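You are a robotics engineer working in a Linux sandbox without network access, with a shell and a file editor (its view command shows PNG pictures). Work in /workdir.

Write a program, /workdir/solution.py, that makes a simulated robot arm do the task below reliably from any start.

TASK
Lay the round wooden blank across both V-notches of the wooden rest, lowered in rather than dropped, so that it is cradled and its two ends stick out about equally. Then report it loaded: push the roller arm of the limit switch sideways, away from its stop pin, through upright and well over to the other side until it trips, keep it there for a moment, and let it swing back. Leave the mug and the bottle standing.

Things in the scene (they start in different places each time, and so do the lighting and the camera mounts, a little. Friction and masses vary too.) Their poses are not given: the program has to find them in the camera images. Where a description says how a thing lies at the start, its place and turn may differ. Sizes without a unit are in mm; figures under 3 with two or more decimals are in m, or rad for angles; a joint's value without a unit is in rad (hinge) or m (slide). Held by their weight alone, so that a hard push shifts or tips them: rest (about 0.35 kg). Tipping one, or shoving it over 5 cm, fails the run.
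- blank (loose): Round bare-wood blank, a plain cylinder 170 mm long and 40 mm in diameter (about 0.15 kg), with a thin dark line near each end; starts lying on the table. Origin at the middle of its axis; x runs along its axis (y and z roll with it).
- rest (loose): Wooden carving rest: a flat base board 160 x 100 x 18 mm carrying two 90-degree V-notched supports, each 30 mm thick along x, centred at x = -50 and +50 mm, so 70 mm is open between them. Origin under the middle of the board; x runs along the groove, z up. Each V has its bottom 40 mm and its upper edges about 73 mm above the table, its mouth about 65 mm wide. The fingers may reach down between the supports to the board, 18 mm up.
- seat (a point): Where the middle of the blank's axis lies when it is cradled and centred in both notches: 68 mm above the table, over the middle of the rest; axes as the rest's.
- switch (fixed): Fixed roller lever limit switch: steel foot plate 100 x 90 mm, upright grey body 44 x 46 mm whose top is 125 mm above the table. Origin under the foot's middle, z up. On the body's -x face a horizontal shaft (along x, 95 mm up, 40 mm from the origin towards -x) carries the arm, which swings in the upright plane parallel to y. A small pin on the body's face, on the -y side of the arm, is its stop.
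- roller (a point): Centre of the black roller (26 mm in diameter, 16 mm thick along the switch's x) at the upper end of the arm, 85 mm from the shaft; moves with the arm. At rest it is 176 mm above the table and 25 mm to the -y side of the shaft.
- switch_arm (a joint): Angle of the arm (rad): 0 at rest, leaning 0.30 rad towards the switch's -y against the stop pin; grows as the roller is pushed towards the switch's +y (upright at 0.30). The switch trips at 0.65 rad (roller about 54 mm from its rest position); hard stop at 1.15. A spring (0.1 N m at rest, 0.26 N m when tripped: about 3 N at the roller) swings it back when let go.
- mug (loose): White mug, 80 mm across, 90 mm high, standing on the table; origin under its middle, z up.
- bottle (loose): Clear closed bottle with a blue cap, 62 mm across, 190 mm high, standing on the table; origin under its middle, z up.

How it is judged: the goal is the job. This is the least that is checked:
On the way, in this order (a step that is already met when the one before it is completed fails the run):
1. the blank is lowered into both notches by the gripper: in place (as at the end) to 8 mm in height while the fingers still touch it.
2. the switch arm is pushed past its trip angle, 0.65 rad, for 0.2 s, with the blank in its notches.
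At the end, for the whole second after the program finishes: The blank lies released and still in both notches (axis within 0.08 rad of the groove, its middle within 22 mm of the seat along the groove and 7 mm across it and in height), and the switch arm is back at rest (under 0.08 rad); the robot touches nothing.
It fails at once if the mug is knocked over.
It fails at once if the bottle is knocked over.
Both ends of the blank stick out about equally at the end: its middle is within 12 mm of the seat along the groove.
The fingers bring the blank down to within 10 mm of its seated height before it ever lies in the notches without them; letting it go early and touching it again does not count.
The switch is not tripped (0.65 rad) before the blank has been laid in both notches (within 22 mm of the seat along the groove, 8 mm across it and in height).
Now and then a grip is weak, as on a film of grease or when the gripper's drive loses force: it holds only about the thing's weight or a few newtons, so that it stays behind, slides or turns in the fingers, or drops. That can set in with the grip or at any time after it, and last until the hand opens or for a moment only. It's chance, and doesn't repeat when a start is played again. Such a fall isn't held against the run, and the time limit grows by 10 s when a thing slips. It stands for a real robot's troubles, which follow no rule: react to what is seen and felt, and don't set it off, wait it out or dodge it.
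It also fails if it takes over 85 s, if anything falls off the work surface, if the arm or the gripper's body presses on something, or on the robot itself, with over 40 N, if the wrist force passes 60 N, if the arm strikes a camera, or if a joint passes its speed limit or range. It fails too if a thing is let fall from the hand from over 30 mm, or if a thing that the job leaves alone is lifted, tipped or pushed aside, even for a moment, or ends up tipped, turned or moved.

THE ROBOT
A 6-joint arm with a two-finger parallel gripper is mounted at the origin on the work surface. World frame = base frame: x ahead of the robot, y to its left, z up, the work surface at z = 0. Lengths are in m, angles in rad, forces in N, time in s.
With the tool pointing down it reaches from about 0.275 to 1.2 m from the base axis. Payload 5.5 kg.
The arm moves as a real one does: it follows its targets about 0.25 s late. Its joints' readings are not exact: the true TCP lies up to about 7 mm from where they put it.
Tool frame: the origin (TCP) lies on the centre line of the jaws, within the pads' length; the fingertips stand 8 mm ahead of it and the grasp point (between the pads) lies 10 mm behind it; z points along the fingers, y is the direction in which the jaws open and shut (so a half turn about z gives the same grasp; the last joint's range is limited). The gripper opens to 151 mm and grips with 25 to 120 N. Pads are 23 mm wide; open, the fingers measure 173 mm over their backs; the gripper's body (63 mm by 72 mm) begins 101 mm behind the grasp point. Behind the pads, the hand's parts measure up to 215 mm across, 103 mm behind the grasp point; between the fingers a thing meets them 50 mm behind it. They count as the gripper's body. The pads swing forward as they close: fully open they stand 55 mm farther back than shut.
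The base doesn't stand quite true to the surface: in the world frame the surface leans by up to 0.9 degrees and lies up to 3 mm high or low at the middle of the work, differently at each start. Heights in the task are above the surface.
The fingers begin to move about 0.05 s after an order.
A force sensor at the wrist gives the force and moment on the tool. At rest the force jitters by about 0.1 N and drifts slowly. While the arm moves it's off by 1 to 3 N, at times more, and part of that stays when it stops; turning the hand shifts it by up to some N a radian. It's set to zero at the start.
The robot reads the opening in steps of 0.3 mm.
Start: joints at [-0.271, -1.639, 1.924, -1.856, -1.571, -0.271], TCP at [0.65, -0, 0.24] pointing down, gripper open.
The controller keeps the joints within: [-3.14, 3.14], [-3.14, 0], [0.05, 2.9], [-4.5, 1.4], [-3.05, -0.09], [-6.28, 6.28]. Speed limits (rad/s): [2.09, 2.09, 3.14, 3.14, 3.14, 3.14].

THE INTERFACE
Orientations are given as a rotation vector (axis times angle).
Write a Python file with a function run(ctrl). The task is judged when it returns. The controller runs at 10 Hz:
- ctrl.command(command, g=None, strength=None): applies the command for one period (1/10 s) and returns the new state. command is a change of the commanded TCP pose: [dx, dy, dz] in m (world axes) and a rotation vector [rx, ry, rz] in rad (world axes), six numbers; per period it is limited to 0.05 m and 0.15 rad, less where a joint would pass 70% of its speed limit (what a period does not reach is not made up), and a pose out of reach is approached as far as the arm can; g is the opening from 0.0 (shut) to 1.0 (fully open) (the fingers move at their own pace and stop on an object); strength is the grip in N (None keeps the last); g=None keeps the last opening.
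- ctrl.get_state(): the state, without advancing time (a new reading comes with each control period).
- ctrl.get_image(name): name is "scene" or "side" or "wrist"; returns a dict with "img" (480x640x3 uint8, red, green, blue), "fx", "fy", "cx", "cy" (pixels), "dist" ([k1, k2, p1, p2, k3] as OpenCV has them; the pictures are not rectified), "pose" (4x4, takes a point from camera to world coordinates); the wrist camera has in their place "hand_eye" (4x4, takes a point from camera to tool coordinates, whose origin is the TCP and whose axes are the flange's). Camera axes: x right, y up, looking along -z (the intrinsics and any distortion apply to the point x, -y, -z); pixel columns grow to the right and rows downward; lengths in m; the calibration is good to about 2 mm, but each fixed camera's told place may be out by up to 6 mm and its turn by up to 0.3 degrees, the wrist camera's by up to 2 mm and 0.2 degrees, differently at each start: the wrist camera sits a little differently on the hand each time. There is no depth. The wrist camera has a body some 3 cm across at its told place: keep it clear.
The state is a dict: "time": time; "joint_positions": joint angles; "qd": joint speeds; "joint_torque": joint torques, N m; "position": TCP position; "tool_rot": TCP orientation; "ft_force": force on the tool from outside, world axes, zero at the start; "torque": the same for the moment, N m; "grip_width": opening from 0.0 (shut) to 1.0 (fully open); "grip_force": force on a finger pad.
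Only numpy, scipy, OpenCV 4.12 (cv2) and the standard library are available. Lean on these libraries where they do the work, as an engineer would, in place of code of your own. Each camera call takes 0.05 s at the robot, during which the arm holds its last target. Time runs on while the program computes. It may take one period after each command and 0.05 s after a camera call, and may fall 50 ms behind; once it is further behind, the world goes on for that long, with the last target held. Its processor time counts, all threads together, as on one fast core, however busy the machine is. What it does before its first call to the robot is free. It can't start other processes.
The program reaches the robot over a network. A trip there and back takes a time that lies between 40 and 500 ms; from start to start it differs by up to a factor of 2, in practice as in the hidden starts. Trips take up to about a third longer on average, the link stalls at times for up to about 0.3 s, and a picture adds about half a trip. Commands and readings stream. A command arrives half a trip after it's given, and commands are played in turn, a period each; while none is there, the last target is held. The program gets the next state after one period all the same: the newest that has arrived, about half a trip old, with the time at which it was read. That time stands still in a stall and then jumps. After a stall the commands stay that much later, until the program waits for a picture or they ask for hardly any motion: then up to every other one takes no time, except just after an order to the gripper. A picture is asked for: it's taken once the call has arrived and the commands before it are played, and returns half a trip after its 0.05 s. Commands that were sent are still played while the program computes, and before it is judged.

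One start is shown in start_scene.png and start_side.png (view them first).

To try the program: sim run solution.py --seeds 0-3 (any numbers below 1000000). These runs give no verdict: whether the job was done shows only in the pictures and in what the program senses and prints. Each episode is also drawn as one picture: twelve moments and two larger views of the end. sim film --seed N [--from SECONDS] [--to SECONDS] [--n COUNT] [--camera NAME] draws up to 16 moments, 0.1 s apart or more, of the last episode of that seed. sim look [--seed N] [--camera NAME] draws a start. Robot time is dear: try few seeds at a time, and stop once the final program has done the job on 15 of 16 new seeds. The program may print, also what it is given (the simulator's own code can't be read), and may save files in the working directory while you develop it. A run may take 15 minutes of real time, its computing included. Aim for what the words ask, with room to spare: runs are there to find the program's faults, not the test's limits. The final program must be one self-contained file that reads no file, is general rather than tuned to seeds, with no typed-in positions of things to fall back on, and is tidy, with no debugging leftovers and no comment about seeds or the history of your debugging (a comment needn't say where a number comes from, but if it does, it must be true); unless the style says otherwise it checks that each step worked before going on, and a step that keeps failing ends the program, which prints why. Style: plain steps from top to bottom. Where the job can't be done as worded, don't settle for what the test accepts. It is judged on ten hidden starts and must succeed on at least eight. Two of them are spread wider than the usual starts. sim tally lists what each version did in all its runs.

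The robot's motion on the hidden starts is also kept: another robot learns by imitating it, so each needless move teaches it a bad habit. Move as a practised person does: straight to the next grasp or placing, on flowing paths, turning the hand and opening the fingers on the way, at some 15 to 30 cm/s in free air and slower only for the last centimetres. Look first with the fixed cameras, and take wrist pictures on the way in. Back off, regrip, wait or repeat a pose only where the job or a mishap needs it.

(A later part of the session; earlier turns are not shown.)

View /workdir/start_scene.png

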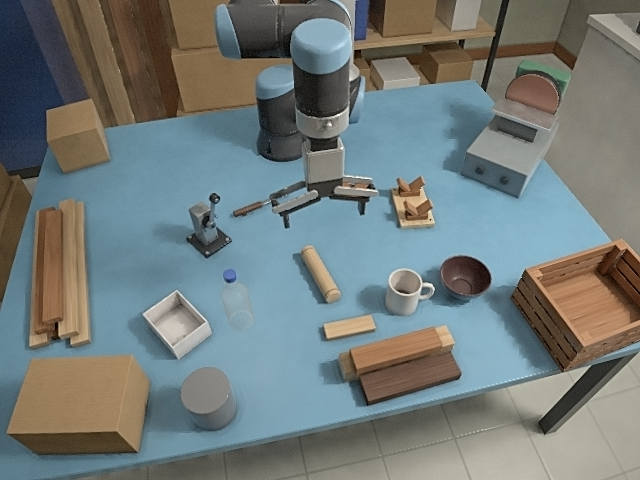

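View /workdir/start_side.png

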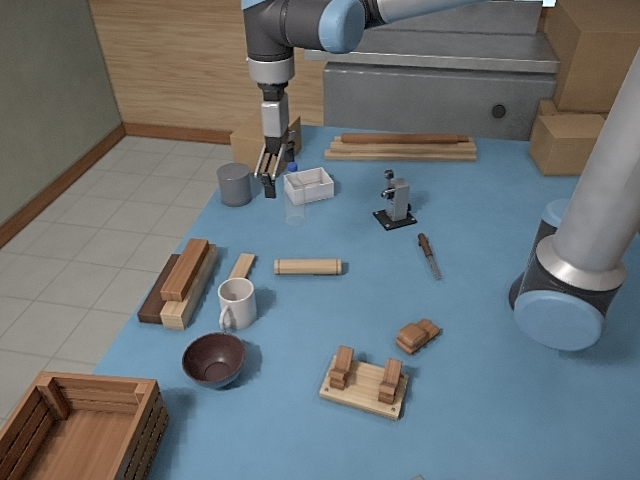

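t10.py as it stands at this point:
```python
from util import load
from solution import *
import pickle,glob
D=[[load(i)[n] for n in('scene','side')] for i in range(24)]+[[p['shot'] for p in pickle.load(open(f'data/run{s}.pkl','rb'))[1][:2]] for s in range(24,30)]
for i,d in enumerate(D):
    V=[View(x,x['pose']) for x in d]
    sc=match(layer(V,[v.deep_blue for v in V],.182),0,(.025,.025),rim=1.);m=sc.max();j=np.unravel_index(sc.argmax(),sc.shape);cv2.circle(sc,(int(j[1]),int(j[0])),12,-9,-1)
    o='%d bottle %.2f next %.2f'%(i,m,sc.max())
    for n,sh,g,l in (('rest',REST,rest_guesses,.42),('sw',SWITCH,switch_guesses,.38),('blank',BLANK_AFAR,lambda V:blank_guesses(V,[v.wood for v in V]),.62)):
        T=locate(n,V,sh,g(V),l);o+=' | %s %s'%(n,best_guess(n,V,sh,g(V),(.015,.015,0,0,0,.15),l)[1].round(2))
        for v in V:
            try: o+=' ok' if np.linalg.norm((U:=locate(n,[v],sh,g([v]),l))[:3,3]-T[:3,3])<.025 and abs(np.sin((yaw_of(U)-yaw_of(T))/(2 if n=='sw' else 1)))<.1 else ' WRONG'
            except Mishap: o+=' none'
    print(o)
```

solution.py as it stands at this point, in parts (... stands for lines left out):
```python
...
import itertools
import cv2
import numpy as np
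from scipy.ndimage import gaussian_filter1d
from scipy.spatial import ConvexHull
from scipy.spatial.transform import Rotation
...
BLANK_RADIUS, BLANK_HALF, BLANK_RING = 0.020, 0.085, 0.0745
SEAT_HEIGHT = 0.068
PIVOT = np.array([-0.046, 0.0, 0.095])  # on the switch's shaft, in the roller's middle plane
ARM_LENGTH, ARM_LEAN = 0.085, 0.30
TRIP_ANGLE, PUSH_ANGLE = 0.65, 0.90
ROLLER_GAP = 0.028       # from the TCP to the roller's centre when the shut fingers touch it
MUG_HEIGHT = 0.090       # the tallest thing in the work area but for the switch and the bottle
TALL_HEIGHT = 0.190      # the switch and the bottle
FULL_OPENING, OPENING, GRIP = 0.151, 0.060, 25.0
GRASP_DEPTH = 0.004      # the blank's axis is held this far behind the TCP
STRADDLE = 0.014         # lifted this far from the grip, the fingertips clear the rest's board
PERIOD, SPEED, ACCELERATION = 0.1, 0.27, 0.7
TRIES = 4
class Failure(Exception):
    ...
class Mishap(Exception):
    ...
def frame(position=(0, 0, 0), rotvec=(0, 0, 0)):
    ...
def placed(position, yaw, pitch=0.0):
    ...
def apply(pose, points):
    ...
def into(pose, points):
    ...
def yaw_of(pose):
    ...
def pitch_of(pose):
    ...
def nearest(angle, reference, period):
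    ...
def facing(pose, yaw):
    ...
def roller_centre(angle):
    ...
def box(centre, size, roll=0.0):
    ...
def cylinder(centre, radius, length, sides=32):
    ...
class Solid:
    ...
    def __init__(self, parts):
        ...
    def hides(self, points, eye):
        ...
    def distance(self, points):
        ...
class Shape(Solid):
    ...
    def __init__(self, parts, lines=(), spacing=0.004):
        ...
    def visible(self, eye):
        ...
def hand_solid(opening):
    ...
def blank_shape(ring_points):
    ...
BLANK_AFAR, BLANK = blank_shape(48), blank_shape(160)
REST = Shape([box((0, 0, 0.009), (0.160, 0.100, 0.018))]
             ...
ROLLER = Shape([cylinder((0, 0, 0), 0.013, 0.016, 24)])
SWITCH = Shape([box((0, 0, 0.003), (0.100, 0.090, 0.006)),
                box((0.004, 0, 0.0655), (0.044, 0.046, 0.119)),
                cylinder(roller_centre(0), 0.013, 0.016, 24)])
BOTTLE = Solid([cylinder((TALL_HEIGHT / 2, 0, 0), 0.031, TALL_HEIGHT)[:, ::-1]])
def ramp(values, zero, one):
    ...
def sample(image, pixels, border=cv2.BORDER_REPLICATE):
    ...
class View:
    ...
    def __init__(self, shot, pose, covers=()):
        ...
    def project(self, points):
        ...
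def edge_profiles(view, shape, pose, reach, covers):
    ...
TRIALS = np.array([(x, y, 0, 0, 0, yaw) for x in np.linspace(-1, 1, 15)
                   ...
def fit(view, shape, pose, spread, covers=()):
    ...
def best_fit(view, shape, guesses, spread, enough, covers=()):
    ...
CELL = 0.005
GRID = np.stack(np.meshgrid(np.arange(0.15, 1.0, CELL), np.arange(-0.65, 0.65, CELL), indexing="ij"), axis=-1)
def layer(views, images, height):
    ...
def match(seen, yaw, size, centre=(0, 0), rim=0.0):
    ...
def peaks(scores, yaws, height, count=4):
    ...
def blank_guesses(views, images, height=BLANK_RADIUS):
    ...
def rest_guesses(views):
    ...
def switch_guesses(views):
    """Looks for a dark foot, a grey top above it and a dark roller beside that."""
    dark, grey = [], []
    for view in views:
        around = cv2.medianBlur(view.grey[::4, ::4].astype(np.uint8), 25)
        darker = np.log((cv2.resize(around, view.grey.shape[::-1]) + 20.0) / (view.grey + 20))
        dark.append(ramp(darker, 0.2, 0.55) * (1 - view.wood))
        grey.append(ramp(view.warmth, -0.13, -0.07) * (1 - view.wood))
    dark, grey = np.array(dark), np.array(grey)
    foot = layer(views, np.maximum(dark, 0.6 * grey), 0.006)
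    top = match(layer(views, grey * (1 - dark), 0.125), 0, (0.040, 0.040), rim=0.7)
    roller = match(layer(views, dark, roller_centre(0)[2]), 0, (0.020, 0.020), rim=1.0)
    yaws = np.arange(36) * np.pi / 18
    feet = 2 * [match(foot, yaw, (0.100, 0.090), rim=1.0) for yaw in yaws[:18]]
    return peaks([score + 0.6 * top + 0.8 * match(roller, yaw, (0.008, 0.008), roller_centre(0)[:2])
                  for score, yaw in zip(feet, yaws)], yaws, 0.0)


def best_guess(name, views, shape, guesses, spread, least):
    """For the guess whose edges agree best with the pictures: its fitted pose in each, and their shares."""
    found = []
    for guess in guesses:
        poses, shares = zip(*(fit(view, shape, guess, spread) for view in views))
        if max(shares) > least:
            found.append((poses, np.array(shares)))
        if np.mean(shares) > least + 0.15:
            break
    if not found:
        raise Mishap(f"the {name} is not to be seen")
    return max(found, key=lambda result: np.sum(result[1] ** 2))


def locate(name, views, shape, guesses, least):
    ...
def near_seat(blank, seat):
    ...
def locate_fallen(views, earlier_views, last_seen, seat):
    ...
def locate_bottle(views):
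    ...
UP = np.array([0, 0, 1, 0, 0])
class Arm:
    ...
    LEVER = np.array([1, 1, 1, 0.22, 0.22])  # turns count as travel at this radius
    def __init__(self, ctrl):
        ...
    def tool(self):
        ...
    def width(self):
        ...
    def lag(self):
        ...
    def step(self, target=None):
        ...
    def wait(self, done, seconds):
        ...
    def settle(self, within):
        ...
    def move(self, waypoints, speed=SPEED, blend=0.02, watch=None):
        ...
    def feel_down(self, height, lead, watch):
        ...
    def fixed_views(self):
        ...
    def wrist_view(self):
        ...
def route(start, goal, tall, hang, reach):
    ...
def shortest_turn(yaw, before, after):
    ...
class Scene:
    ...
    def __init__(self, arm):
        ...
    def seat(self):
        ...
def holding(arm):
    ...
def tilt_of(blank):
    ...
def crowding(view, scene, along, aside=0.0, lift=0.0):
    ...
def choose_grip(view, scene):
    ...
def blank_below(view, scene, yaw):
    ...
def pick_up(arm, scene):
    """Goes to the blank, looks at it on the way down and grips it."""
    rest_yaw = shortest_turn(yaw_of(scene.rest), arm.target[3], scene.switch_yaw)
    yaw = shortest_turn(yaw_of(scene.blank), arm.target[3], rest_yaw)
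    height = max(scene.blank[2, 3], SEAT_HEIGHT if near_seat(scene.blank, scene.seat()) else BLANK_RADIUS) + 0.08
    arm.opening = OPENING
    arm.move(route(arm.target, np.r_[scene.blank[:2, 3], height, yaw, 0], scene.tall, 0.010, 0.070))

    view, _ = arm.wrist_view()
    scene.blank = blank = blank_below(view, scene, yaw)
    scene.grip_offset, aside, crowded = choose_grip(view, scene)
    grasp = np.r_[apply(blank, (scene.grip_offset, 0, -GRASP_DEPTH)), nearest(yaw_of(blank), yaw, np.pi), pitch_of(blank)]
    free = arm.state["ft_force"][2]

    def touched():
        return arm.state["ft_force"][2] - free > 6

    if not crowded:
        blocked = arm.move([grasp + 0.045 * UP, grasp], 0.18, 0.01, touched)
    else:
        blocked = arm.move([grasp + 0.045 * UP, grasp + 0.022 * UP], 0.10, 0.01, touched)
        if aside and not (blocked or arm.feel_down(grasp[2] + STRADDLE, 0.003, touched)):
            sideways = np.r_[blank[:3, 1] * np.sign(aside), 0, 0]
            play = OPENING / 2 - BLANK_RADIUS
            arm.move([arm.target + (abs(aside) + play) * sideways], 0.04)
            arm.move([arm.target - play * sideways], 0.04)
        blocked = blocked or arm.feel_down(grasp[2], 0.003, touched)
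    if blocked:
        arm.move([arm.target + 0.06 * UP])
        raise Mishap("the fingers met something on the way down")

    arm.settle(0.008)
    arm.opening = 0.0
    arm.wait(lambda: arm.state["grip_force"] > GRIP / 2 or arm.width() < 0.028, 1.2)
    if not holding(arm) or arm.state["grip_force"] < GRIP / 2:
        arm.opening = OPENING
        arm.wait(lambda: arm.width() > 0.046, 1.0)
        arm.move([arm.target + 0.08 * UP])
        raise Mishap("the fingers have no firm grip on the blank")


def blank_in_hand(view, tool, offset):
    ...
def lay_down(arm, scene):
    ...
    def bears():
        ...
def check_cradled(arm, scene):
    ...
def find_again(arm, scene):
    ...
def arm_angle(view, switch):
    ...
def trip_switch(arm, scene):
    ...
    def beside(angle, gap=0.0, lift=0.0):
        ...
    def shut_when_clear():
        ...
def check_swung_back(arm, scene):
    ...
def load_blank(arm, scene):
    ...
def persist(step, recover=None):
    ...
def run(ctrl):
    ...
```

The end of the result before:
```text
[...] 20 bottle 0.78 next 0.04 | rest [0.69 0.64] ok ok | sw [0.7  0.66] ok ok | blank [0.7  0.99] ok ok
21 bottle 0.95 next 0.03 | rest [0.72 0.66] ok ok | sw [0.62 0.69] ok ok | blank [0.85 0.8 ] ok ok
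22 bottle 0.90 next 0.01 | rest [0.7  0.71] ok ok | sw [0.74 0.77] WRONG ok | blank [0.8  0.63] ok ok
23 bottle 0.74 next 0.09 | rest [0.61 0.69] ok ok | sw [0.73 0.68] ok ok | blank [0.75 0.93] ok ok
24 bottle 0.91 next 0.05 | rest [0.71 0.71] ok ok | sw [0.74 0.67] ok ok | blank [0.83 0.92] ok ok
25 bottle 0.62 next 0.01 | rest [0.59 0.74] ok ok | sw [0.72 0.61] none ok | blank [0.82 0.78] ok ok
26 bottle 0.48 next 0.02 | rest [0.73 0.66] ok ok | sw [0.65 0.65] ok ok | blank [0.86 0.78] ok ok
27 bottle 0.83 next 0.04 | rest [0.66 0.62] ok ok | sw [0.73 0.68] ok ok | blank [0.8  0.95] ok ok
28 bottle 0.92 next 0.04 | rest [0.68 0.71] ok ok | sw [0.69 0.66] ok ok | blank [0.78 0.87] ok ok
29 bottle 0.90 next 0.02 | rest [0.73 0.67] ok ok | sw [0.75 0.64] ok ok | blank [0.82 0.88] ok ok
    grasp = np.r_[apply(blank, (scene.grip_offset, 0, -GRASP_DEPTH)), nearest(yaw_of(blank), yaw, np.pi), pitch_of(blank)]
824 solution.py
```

```bash
cd /workdir; python3 - <<'E'
s=open('dev_solution.py').read()
def rep(a,b,n=1):
    global s
    assert s.count(a)==n,(a,s.count(a))
    s=s.replace(a,b)
rep('''    return peaks([score + 0.6 * top + 0.8 * match(roller, yaw, (0.008, 0.008), roller_centre(0)[:2])
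                  for score, yaw in zip(feet, yaws)], yaws, 0.0)
''','''    guesses = peaks([score + 0.6 * top + 0.8 * match(roller, yaw, (0.008, 0.008), roller_centre(0)[:2])
                     for score, yaw in zip(feet, yaws)], yaws, 0.0)
    return guesses + [guesses[0] @ frame(rotvec=(0, 0, yaw)) for yaw in yaws[2::2]]
''')
rep("np.mean(shares) > least + 0.15","np.mean(shares) > max(least + 0.13, 0.62)")
rep('''    grasp = np.r_[apply(blank, (scene.grip_offset, 0, -GRASP_DEPTH)), nearest(yaw_of(blank), yaw, np.pi), pitch_of(blank)]
''','''    yaw = nearest(yaw_of(blank), yaw, np.pi)
    grasp = np.r_[apply(blank, (scene.grip_offset, 0, -GRASP_DEPTH)), yaw, pitch_of(blank)]
''')
open('dev_solution.py','w').write(s)
open('solution.py','w').write(''.join(l for l in s.splitlines(True) if '#DEV' not in l))
E
python3 t10.py | grep -n 'WRONG\|none'; sed -n '/^# -* moving/,$p' solution.py
```

```text
1:0 bottle 0.91 next 0.03 | rest [0.72 0.75] ok ok | sw [0.73 0.71] WRONG ok | blank [0.83 0.81] ok ok
7:6 bottle 0.59 next 0.05 | rest [0.66 0.68] ok ok | sw [0.58 0.68] none ok | blank [0.75 0.82] ok ok
11:10 bottle 0.45 next 0.07 | rest [0.62 0.63] ok none | sw [0.75 0.64] ok ok | blank [0.8  0.72] ok ok
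12:11 bottle 0.81 next 0.16 | rest [0.75 0.57] ok ok | sw [0.74 0.63] WRONG ok | blank [0.78 0.91] ok ok
# ---------------------------------------------------------------- moving

UP = np.array([0, 0, 1, 0, 0])


class Arm:
    """The robot. A target is x, y, z, yaw and pitch; with the last two zero the tool points down."""

    LEVER = np.array([1, 1, 1, 0.22, 0.22])  # turns count as travel at this radius

    def __init__(self, ctrl):
        self.ctrl = ctrl
        self.state = ctrl.get_state()
        self.target = np.r_[self.state["position"], yaw_of(self.tool()), 0.0]
        self.home = self.target
        self.commanded = Rotation.from_rotvec(self.state["tool_rot"])
        self.opening = FULL_OPENING

    def tool(self):
        return frame(self.state["position"], self.state["tool_rot"])

    def width(self):
        return self.state["grip_width"] * FULL_OPENING

    def lag(self):
        return self.state["position"] - self.target[:3]

    def step(self, target=None):
        """One control period, towards a new target or holding the last."""
        target = self.target if target is None else target
        rotation = Rotation.from_euler("ZYX", (target[3], target[4], np.pi))
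        turn = (rotation * self.commanded.inv()).as_rotvec()
        self.state = self.ctrl.command(np.r_[target[:3] - self.target[:3], turn],
                                       g=self.opening / FULL_OPENING, strength=GRIP)
        self.target, self.commanded = np.array(target), rotation

    def wait(self, done, seconds):
        """Holds the target until done() or the time is up, and tells which."""
        for _ in range(round(seconds / PERIOD)):
            if done():
                break
            self.step()
        return done()

    def settle(self, within):
        if not self.wait(lambda: np.linalg.norm(self.lag()) < within, 2.0) and np.linalg.norm(self.lag()) > 0.015:
            raise Failure("the arm does not reach its target")

    def move(self, waypoints, speed=SPEED, blend=0.02, watch=None):
        """One flowing move past the waypoints, corners rounded by about `blend`, slowing over the
        last centimetres. Stops early, and returns True, once watch() is true."""
        corners = np.array([self.target, *waypoints]) * self.LEVER
        reached = np.r_[0, np.cumsum(np.linalg.norm(np.diff(corners, axis=0), axis=1) + 1e-9)]
        marks = np.linspace(0, reached[-1], 150)
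        path = np.column_stack([np.interp(marks, reached, column) for column in corners.T])
        padded = np.pad(path, ((149, 149), (0, 0)), "reflect", reflect_type="odd")
        path = gaussian_filter1d(padded, min(blend / marks[1], 30), axis=0)[149:-149]

        steps = np.linalg.norm(np.diff(path, axis=0), axis=1) + 1e-12
        travel = np.r_[0, np.cumsum(steps)]
        bend = np.linalg.norm(np.diff(np.diff(path, axis=0) / steps[:, None], axis=0), axis=1) / steps[1:]
        limit = np.minimum(speed, np.r_[0, np.sqrt(ACCELERATION / (bend + 1e-6)), 0])
        limit = np.minimum(limit, 0.025 + 6 * (travel[-1] - travel))
        speeds = np.sqrt((limit ** 2 + 2 * ACCELERATION * np.abs(travel - travel[:, None])).min(axis=1))
        times = np.r_[0, np.cumsum(2 * steps / (speeds[1:] + speeds[:-1]))]
        for time in np.linspace(0, times[-1], int(np.ceil(times[-1] / PERIOD)) + 1)[1:]:
            self.step(np.array([np.interp(time, times, column) for column in path.T]) / self.LEVER)
            if watch and watch():
                return True
        return False

    def feel_down(self, height, lead, watch):
        """Sinks to this height, or until watch() is true, which it tells. The arm is stiff and its
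        readings come late, so the target never runs more than `lead` below the last reading."""
        deadline = self.state["time"] + 8
        while not watch() and self.state["position"][2] > height + 0.001 and self.state["time"] < deadline:
            drop = min(np.clip(lead - self.lag()[2], 0, lead / 2), max(self.target[2] - height, 0))
            self.step(self.target - drop * UP)
        return watch()

    def fixed_views(self):
        shots = [self.ctrl.get_image(name) for name in ("scene", "side")]
        self.state = self.ctrl.get_state()
        return [View(shot, shot["pose"]) for shot in shots]

    def wrist_view(self):
        """A wrist picture and the tool's pose at its taking, which lies between two readings."""
        self.settle(0.010)
        before = np.linalg.norm(self.lag())
        shot = self.ctrl.get_image("wrist")
        self.state = self.ctrl.get_state()
        tool, after = self.tool(), np.linalg.norm(self.lag())
        if before > after > 0:
            tool[:3, 3] = self.target[:3] + self.lag() * np.sqrt(before / after)
        return View(shot, tool @ shot["hand_eye"], [(hand_solid(self.width()), tool)]), tool


def route(start, goal, tall, hang, reach):
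    """Waypoints from start to goal: up, straight across while the hand turns, and down. What the
    hand carries hangs `hang` below the TCP and reaches `reach` to the side. It clears the low
    things everywhere and rises over those of the tall things (x, y, radius) that are in its way."""
    if np.linalg.norm((goal - start)[:2]) < 0.025 and abs(goal[3] - start[3]) < 0.2:
        return [np.r_[start[:2], max(start[2], goal[2]), start[3:]], goal]
    low, high = MUG_HEIGHT + hang + 0.035, TALL_HEIGHT + hang + 0.025
    line = start + np.linspace(0, 1, 33)[:, None] * (goal - start)
    line[:, 2] = low
    for x, y, radius in tall:
        line[np.hypot(line[:, 0] - x, line[:, 1] - y) < radius + reach + 0.025, 2] = high
    line[0, 2], line[-1, 2] = max(line[0, 2], start[2]), max(line[-1, 2], goal[2])
    for i, j in itertools.combinations(range(len(line)), 2):
        line[i:j + 1, 2] = np.maximum(line[i:j + 1, 2], np.linspace(line[i, 2], line[j, 2], j - i + 1))
    return [*line, goal]


def shortest_turn(yaw, before, after):
    """The yaw, or its half turn, that asks least turning of a hand on its way from before to after."""
    return nearest(yaw, (before + after) / 2, np.pi)


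# ---------------------------------------------------------------- the steps of the job

class Scene:
    """Where the things are, from the fixed cameras at first and from the wrist camera later."""

    def __init__(self, arm):
        self.first_views = views = arm.fixed_views()
        self.rest = locate("rest", views, REST, rest_guesses(views), 0.42)
        self.switch = locate("switch", views, SWITCH, switch_guesses(views), 0.38)
        self.blank = locate("blank", views, BLANK_AFAR, blank_guesses(views, [view.wood for view in views]), 0.62)
        self.bottle = frame((*locate_bottle(views), 0))
        self.tall = [(*self.bottle[:2, 3], 0.031), (*apply(self.switch, (-0.015, -0.005, 0))[:2], 0.050)]
        self.switch_yaw = nearest(yaw_of(self.switch) + np.pi, arm.target[3], 2 * np.pi)
        self.disturbed = False  # whether the blank has left the place where it lay at the start
        self.grip_offset = 0.0  # from the blank's middle to the fingers, along the tool's x

    def seat(self):
        return self.rest @ frame((0, 0, SEAT_HEIGHT))


def holding(arm):
    return 0.028 < arm.width() < 0.046


def tilt_of(blank):
    """The blank's pitch, where it is more than the table's lean and the fit's error account for."""
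    return np.clip(pitch_of(blank), -0.7, 0.7) if abs(pitch_of(blank)) > 0.05 else 0.0


def crowding(view, scene, along, aside=0.0, lift=0.0):
    """How crowded the open hand is at a place on the blank: how far it reaches into a 4 mm margin
    round the known things, and the share of the ground under its pads that is not bare table."""
    inner = OPENING / 2
    pads = np.array(list(itertools.product((-0.013, 0, 0.013), (-inner - 0.014, -inner, inner, inner + 0.014),
                                           (-0.012, 0.003))))
    links = np.array(list(itertools.product((-0.016, 0.016), (-inner - 0.04, inner + 0.04), (0.035, 0.08, 0.12))))
    hand = apply(scene.blank, np.vstack([pads, links]) + (along, aside, lift))
    room = min(solid.distance(into(pose, hand)).min()
               for solid, pose in ((REST, scene.rest), (SWITCH, scene.switch), (BOTTLE, scene.bottle)))
    warmth = sample(view.warmth, view.project(hand[None, :len(pads)]))
    # Pads well above the table clear a wooden board. At the start the blank lies free of clutter.
    over_board = (warmth > 0.05) & (lift > 0 or scene.blank[2, 3] > 0.04)
    cluttered = (warmth > -0.05) & ~over_board & scene.disturbed
    return np.array([max(0.004 - room, 0), cluttered.mean()])


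def choose_grip(view, scene):
    """Where along the blank to grip, nearest its middle; how far to roll it aside first, if it
    lies against something low; and whether the fingers must feel their way down."""
    options = []
    for along in sorted(np.arange(-10, 11) * 0.004, key=abs):
        for aside in (0, -0.025, 0.025) if scene.blank[2, 3] < 0.04 else (0,):
            crowd = crowding(view, scene, along, aside)
            if aside:
                crowd += crowding(view, scene, along, lift=STRADDLE)
            options.append((abs(along) + 2 * abs(aside) + crowd @ (20, 0.2), along, aside, crowd))
        if options[0][0] == 0:
            break
    _, along, aside, crowd = min(options, key=lambda option: option[0])
    if crowd[0] > 0.008:
        raise Mishap("there is no room for the fingers beside the blank")
    return along, aside, scene.disturbed and bool(crowd.any() or aside)


def blank_below(view, scene, yaw):
    """The blank's pose in the wrist picture taken above it."""
    expected = facing(scene.blank, yaw)
    guesses = [expected @ frame((0, 0, z)) for z in (0, 0.012, -0.012)]
    if scene.disturbed:
        if near_seat(expected, scene.seat()):
            guesses += [facing(scene.seat(), yaw) @ frame((x, 0, 0.003)) for x in (0, 0.025, -0.025)]
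        guesses += [expected @ frame((0, 0, z), (0, pitch, 0)) for z in (0, 0.02) for pitch in (.15, -.15, .3, -.3)]
    blank, share = best_fit(view, BLANK, guesses, (.02, .02, .01, 0, .08 if scene.disturbed else .01, .1), 0.85)
    if share < 0.85:
        guesses = [blank @ frame((0, 0, z)) for z in (0, 0.005, -0.005)]
        blank, share = best_fit(view, BLANK, guesses, (.004, .004, .004, 0, .02, .02), 0.85)
    if share < 0.68:
        raise Mishap("the blank is not made out under the hand")
    return placed(blank[:3, 3], yaw_of(blank), tilt_of(blank))


def pick_up(arm, scene):
    """Goes to the blank, looks at it on the way down and grips it."""
    rest_yaw = shortest_turn(yaw_of(scene.rest), arm.target[3], scene.switch_yaw)
    yaw = shortest_turn(yaw_of(scene.blank), arm.target[3], rest_yaw)
    height = max(scene.blank[2, 3], SEAT_HEIGHT if near_seat(scene.blank, scene.seat()) else BLANK_RADIUS) + 0.08
    arm.opening = OPENING
    arm.move(route(arm.target, np.r_[scene.blank[:2, 3], height, yaw, 0], scene.tall, 0.010, 0.070))

    view, _ = arm.wrist_view()
    scene.blank = blank = blank_below(view, scene, yaw)
    scene.grip_offset, aside, crowded = choose_grip(view, scene)
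    yaw = nearest(yaw_of(blank), yaw, np.pi)
    grasp = np.r_[apply(blank, (scene.grip_offset, 0, -GRASP_DEPTH)), yaw, pitch_of(blank)]
    free = arm.state["ft_force"][2]

    def touched():
        return arm.state["ft_force"][2] - free > 6

    if not crowded:
        blocked = arm.move([grasp + 0.045 * UP, grasp], 0.18, 0.01, touched)
    else:
        blocked = arm.move([grasp + 0.045 * UP, grasp + 0.022 * UP], 0.10, 0.01, touched)
        if aside and not (blocked or arm.feel_down(grasp[2] + STRADDLE, 0.003, touched)):
            sideways = np.r_[blank[:3, 1] * np.sign(aside), 0, 0]
            play = OPENING / 2 - BLANK_RADIUS
            arm.move([arm.target + (abs(aside) + play) * sideways], 0.04)
            arm.move([arm.target - play * sideways], 0.04)
        blocked = blocked or arm.feel_down(grasp[2], 0.003, touched)
    if blocked:
        arm.move([arm.target + 0.06 * UP])
        raise Mishap("the fingers met something on the way down")

    arm.settle(0.008)
    arm.opening = 0.0
    arm.wait(lambda: arm.state["grip_force"] > GRIP / 2 or arm.width() < 0.028, 1.2)
    if not holding(arm) or arm.state["grip_force"] < GRIP / 2:
        arm.opening = OPENING
        arm.wait(lambda: arm.width() > 0.046, 1.0)
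        arm.move([arm.target + 0.08 * UP])
        raise Mishap("the fingers have no firm grip on the blank")


def blank_in_hand(view, tool, offset):
    """The held blank's pose, and whether it was made out well. If it is not where it was gripped,
    it is looked for where it may have slid or turned to."""
    gripped = tool @ frame((0, 0, -GRASP_DEPTH), (np.pi, 0, 0))
    guesses = [gripped @ frame((-offset, 0, z)) for z in (0, -0.004, 0.004, -0.008, -0.012)]
    blank, share = best_fit(view, BLANK, guesses, (.005, .002, .003, 0, .03, .01), 0.9)
    if share < 0.7:
        guesses = [gripped @ placed((0, 0, z), 0, pitch) @ frame((x - offset, 0, 0))
                   for pitch in (0, .1, -.1, .2, -.2, .32, -.32, .45, -.45, .6, -.6)
                   for z in (0, -0.008) for x in (0, -0.01, 0.01)]
        slid, slid_share = best_fit(view, BLANK, guesses, (.005, .002, .004, 0, .07, .01), 0.8)
        if slid_share > share + 0.05:
            blank, share = slid, slid_share
    return blank, share > 0.7


def lay_down(arm, scene):
    """Carries the blank to the rest, lowers it until it is felt to bear and lets go."""
    yaw = shortest_turn(yaw_of(scene.rest), arm.target[3], scene.switch_yaw)
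    above = np.r_[scene.seat()[:3, 3] + (0, 0, 0.05), yaw, 0]
    reach = BLANK_HALF + abs(scene.grip_offset)
    if arm.move(route(arm.target, above, scene.tall, BLANK_RADIUS, reach), watch=lambda: not holding(arm)):
        raise Mishap("the blank slipped from the fingers")

    view, tool = arm.wrist_view()
    if not holding(arm):
        raise Mishap("the blank slipped from the fingers")
    blank, seen = blank_in_hand(view, tool, scene.grip_offset)
    rest, share = fit(view, REST, facing(scene.rest, yaw), (.02, .02, .01, 0, 0, .06), [(BLANK, blank)])
    if share < 0.35:
        raise Failure("the rest is not under the hand")
    scene.rest = rest

    # The hand goes where the blank lies level in the seat, but keeps the fingers between the supports.
    pitch = tilt_of(blank)
    held_at = into(placed(blank[:3, 3], yaw_of(blank), pitch), tool[:3, 3])
    held_at[0] = np.clip(held_at[0], -0.018, 0.018)
    seated = np.r_[apply(scene.seat(), held_at), nearest(yaw_of(rest), yaw, np.pi), -pitch]
    free = arm.state["ft_force"][2]

    def bears():
        return arm.state["ft_force"][2] - free > 4 or not holding(arm)

    margin = 0.004 if seen else 0.018
    arm.move([seated + 0.025 * UP, seated + margin * UP], 0.15, 0.008, bears)
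    arm.feel_down(seated[2] - 0.008, 0.002, bears)
    if not holding(arm):
        raise Mishap("the blank slipped from the fingers")
    arm.opening = OPENING
    arm.wait(lambda: arm.width() > 0.042, 1.0)


def check_cradled(arm, scene):
    """Looks between the open fingers to see that the blank lies centred in both notches."""
    view, _ = arm.wrist_view()
    guesses = [scene.seat() @ frame((x, 0, z)) for x in (0, 0.01, -0.01, 0.02, -0.02) for z in (0, 0.003)]
    blank, share = best_fit(view, BLANK, guesses, (.005, .003, .003, 0, .02, .02), 0.75)
    rest, rest_share = fit(view, REST, scene.rest, (.005, .005, .003, 0, 0, .03), [(BLANK, blank)])
    if rest_share > 0.4:
        scene.rest = rest
    offset = into(scene.seat(), blank[:3, 3])
    if share < 0.5 or np.any(np.abs(offset) > (0.007, 0.005, 0.007)):
        raise Mishap("the blank is not centred in the notches")
    print(f"The blank is cradled, {1000 * abs(offset[0]):.1f} mm from centred.")


def find_again(arm, scene):
    """After a mishap: watches with the fixed cameras until the blank lies still."""
    scene.disturbed, arm.opening, last = True, OPENING, None
    for _ in range(10):
        try:
            scene.blank = locate_fallen(arm.fixed_views(), scene.first_views, scene.blank, scene.seat())
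        except Mishap:
            out_of_sight = np.r_[arm.home[:2] if arm.target[2] > 0.29 else arm.target[:2], 0.30, arm.target[3], 0]
            arm.move([out_of_sight])
            continue
        if last is not None and np.linalg.norm(scene.blank[:3, 3] - last[:3, 3]) < 0.007:
            return
        last = scene.blank
    raise Failure("the blank was not found lying still")


def arm_angle(view, switch):
    """The switch arm's angle as the picture shows it, or None if the roller is not made out."""
    guesses = [switch @ frame(roller_centre(angle)) for angle in np.arange(0, 1.15, 0.09)]
    roller, share = best_fit(view, ROLLER, guesses, (.003, .004, .002, 0, 0, 0), 0.75)
    _, y, z = into(switch, roller[:3, 3]) - PIVOT
    return np.arctan2(y, z) + ARM_LEAN if share > 0.35 else None


def trip_switch(arm, scene):
    """Pushes the roller over with the shut fingers, holds it, eases it back and lifts the hand."""

    def beside(angle, gap=0.0, lift=0.0):
        point = roller_centre(angle) + (0, -ROLLER_GAP - gap, lift - 0.003)
        return np.r_[apply(scene.switch, point), nearest(yaw_of(scene.switch), scene.switch_yaw, np.pi), 0]

    def shut_when_clear():
        if arm.state["position"][2] > scene.seat()[2, 3] + 0.045:
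            arm.opening = 0.0

    arm.move(route(arm.target, beside(0, 0.010, 0.045), scene.tall, 0.010, 0.060), watch=shut_when_clear)
    view, _ = arm.wrist_view()
    guesses = [scene.switch @ frame((0, 0, z)) for z in (0, 0.007, -0.007)]
    switch, share = best_fit(view, SWITCH, guesses, (.02, .02, .008, .01, .01, .06), 0.5)
    if share < 0.28:
        raise Mishap("the switch is not under the hand")
    scene.switch = switch

    free = arm.state["ft_force"]
    arc = [beside(angle) for angle in np.linspace(0, PUSH_ANGLE, 8)]
    if arm.move([beside(0, 0.012, 0.025), beside(0, 0.012), *arc], 0.12, 0.006,
                lambda: np.linalg.norm(arm.state["ft_force"] - free) > 18):
        arm.move([np.r_[arm.state["position"], arm.target[3:]] + 0.04 * UP])
        raise Mishap("the fingers met something hard at the switch")
    arm.settle(0.004)
    angle = arm_angle(arm.wrist_view()[0], switch)
    push = (free - arm.state["ft_force"]) @ switch[:3, 1]
    arm.move([*arc[::-1], beside(0, 0.014), beside(0, 0.014, 0.045)], 0.15, 0.006)
    if not (push > 2 if angle is None else angle > TRIP_ANGLE + 0.05):
        raise Mishap("the switch did not trip")
    print(f"The switch was tripped with {push:.1f} N" + ("." if angle is None else f", its arm at {angle:.2f} rad."))


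def check_swung_back(arm, scene):
    angle = arm_angle(arm.wrist_view()[0], scene.switch)
    if angle is None or angle > 0.08:
        raise Mishap("the switch's arm is not seen at rest")
    print("The switch's arm is back at rest.")


def load_blank(arm, scene):
    pick_up(arm, scene)
    lay_down(arm, scene)
    check_cradled(arm, scene)


def persist(step, recover=None):
    """Does the step, again after each mishap, and gives up when it keeps going wrong."""
    for attempt in range(TRIES):
        if attempt and recover:
            recover()
        try:
            return step()
        except Mishap as mishap:
            reason = str(mishap)
            print(f"Try {attempt + 1}: {reason}.")
    raise Failure(reason)


def run(ctrl):
    arm = Arm(ctrl)
    try:
        scene = persist(lambda: Scene(arm), lambda: arm.move([arm.target + 0.05 * UP]))
        persist(lambda: load_blank(arm, scene), lambda: find_again(arm, scene))
        persist(lambda: trip_switch(arm, scene))
        persist(lambda: check_swung_back(arm, scene))
    except Failure as failure:
        print(f"Stopped: {failure}.")
```

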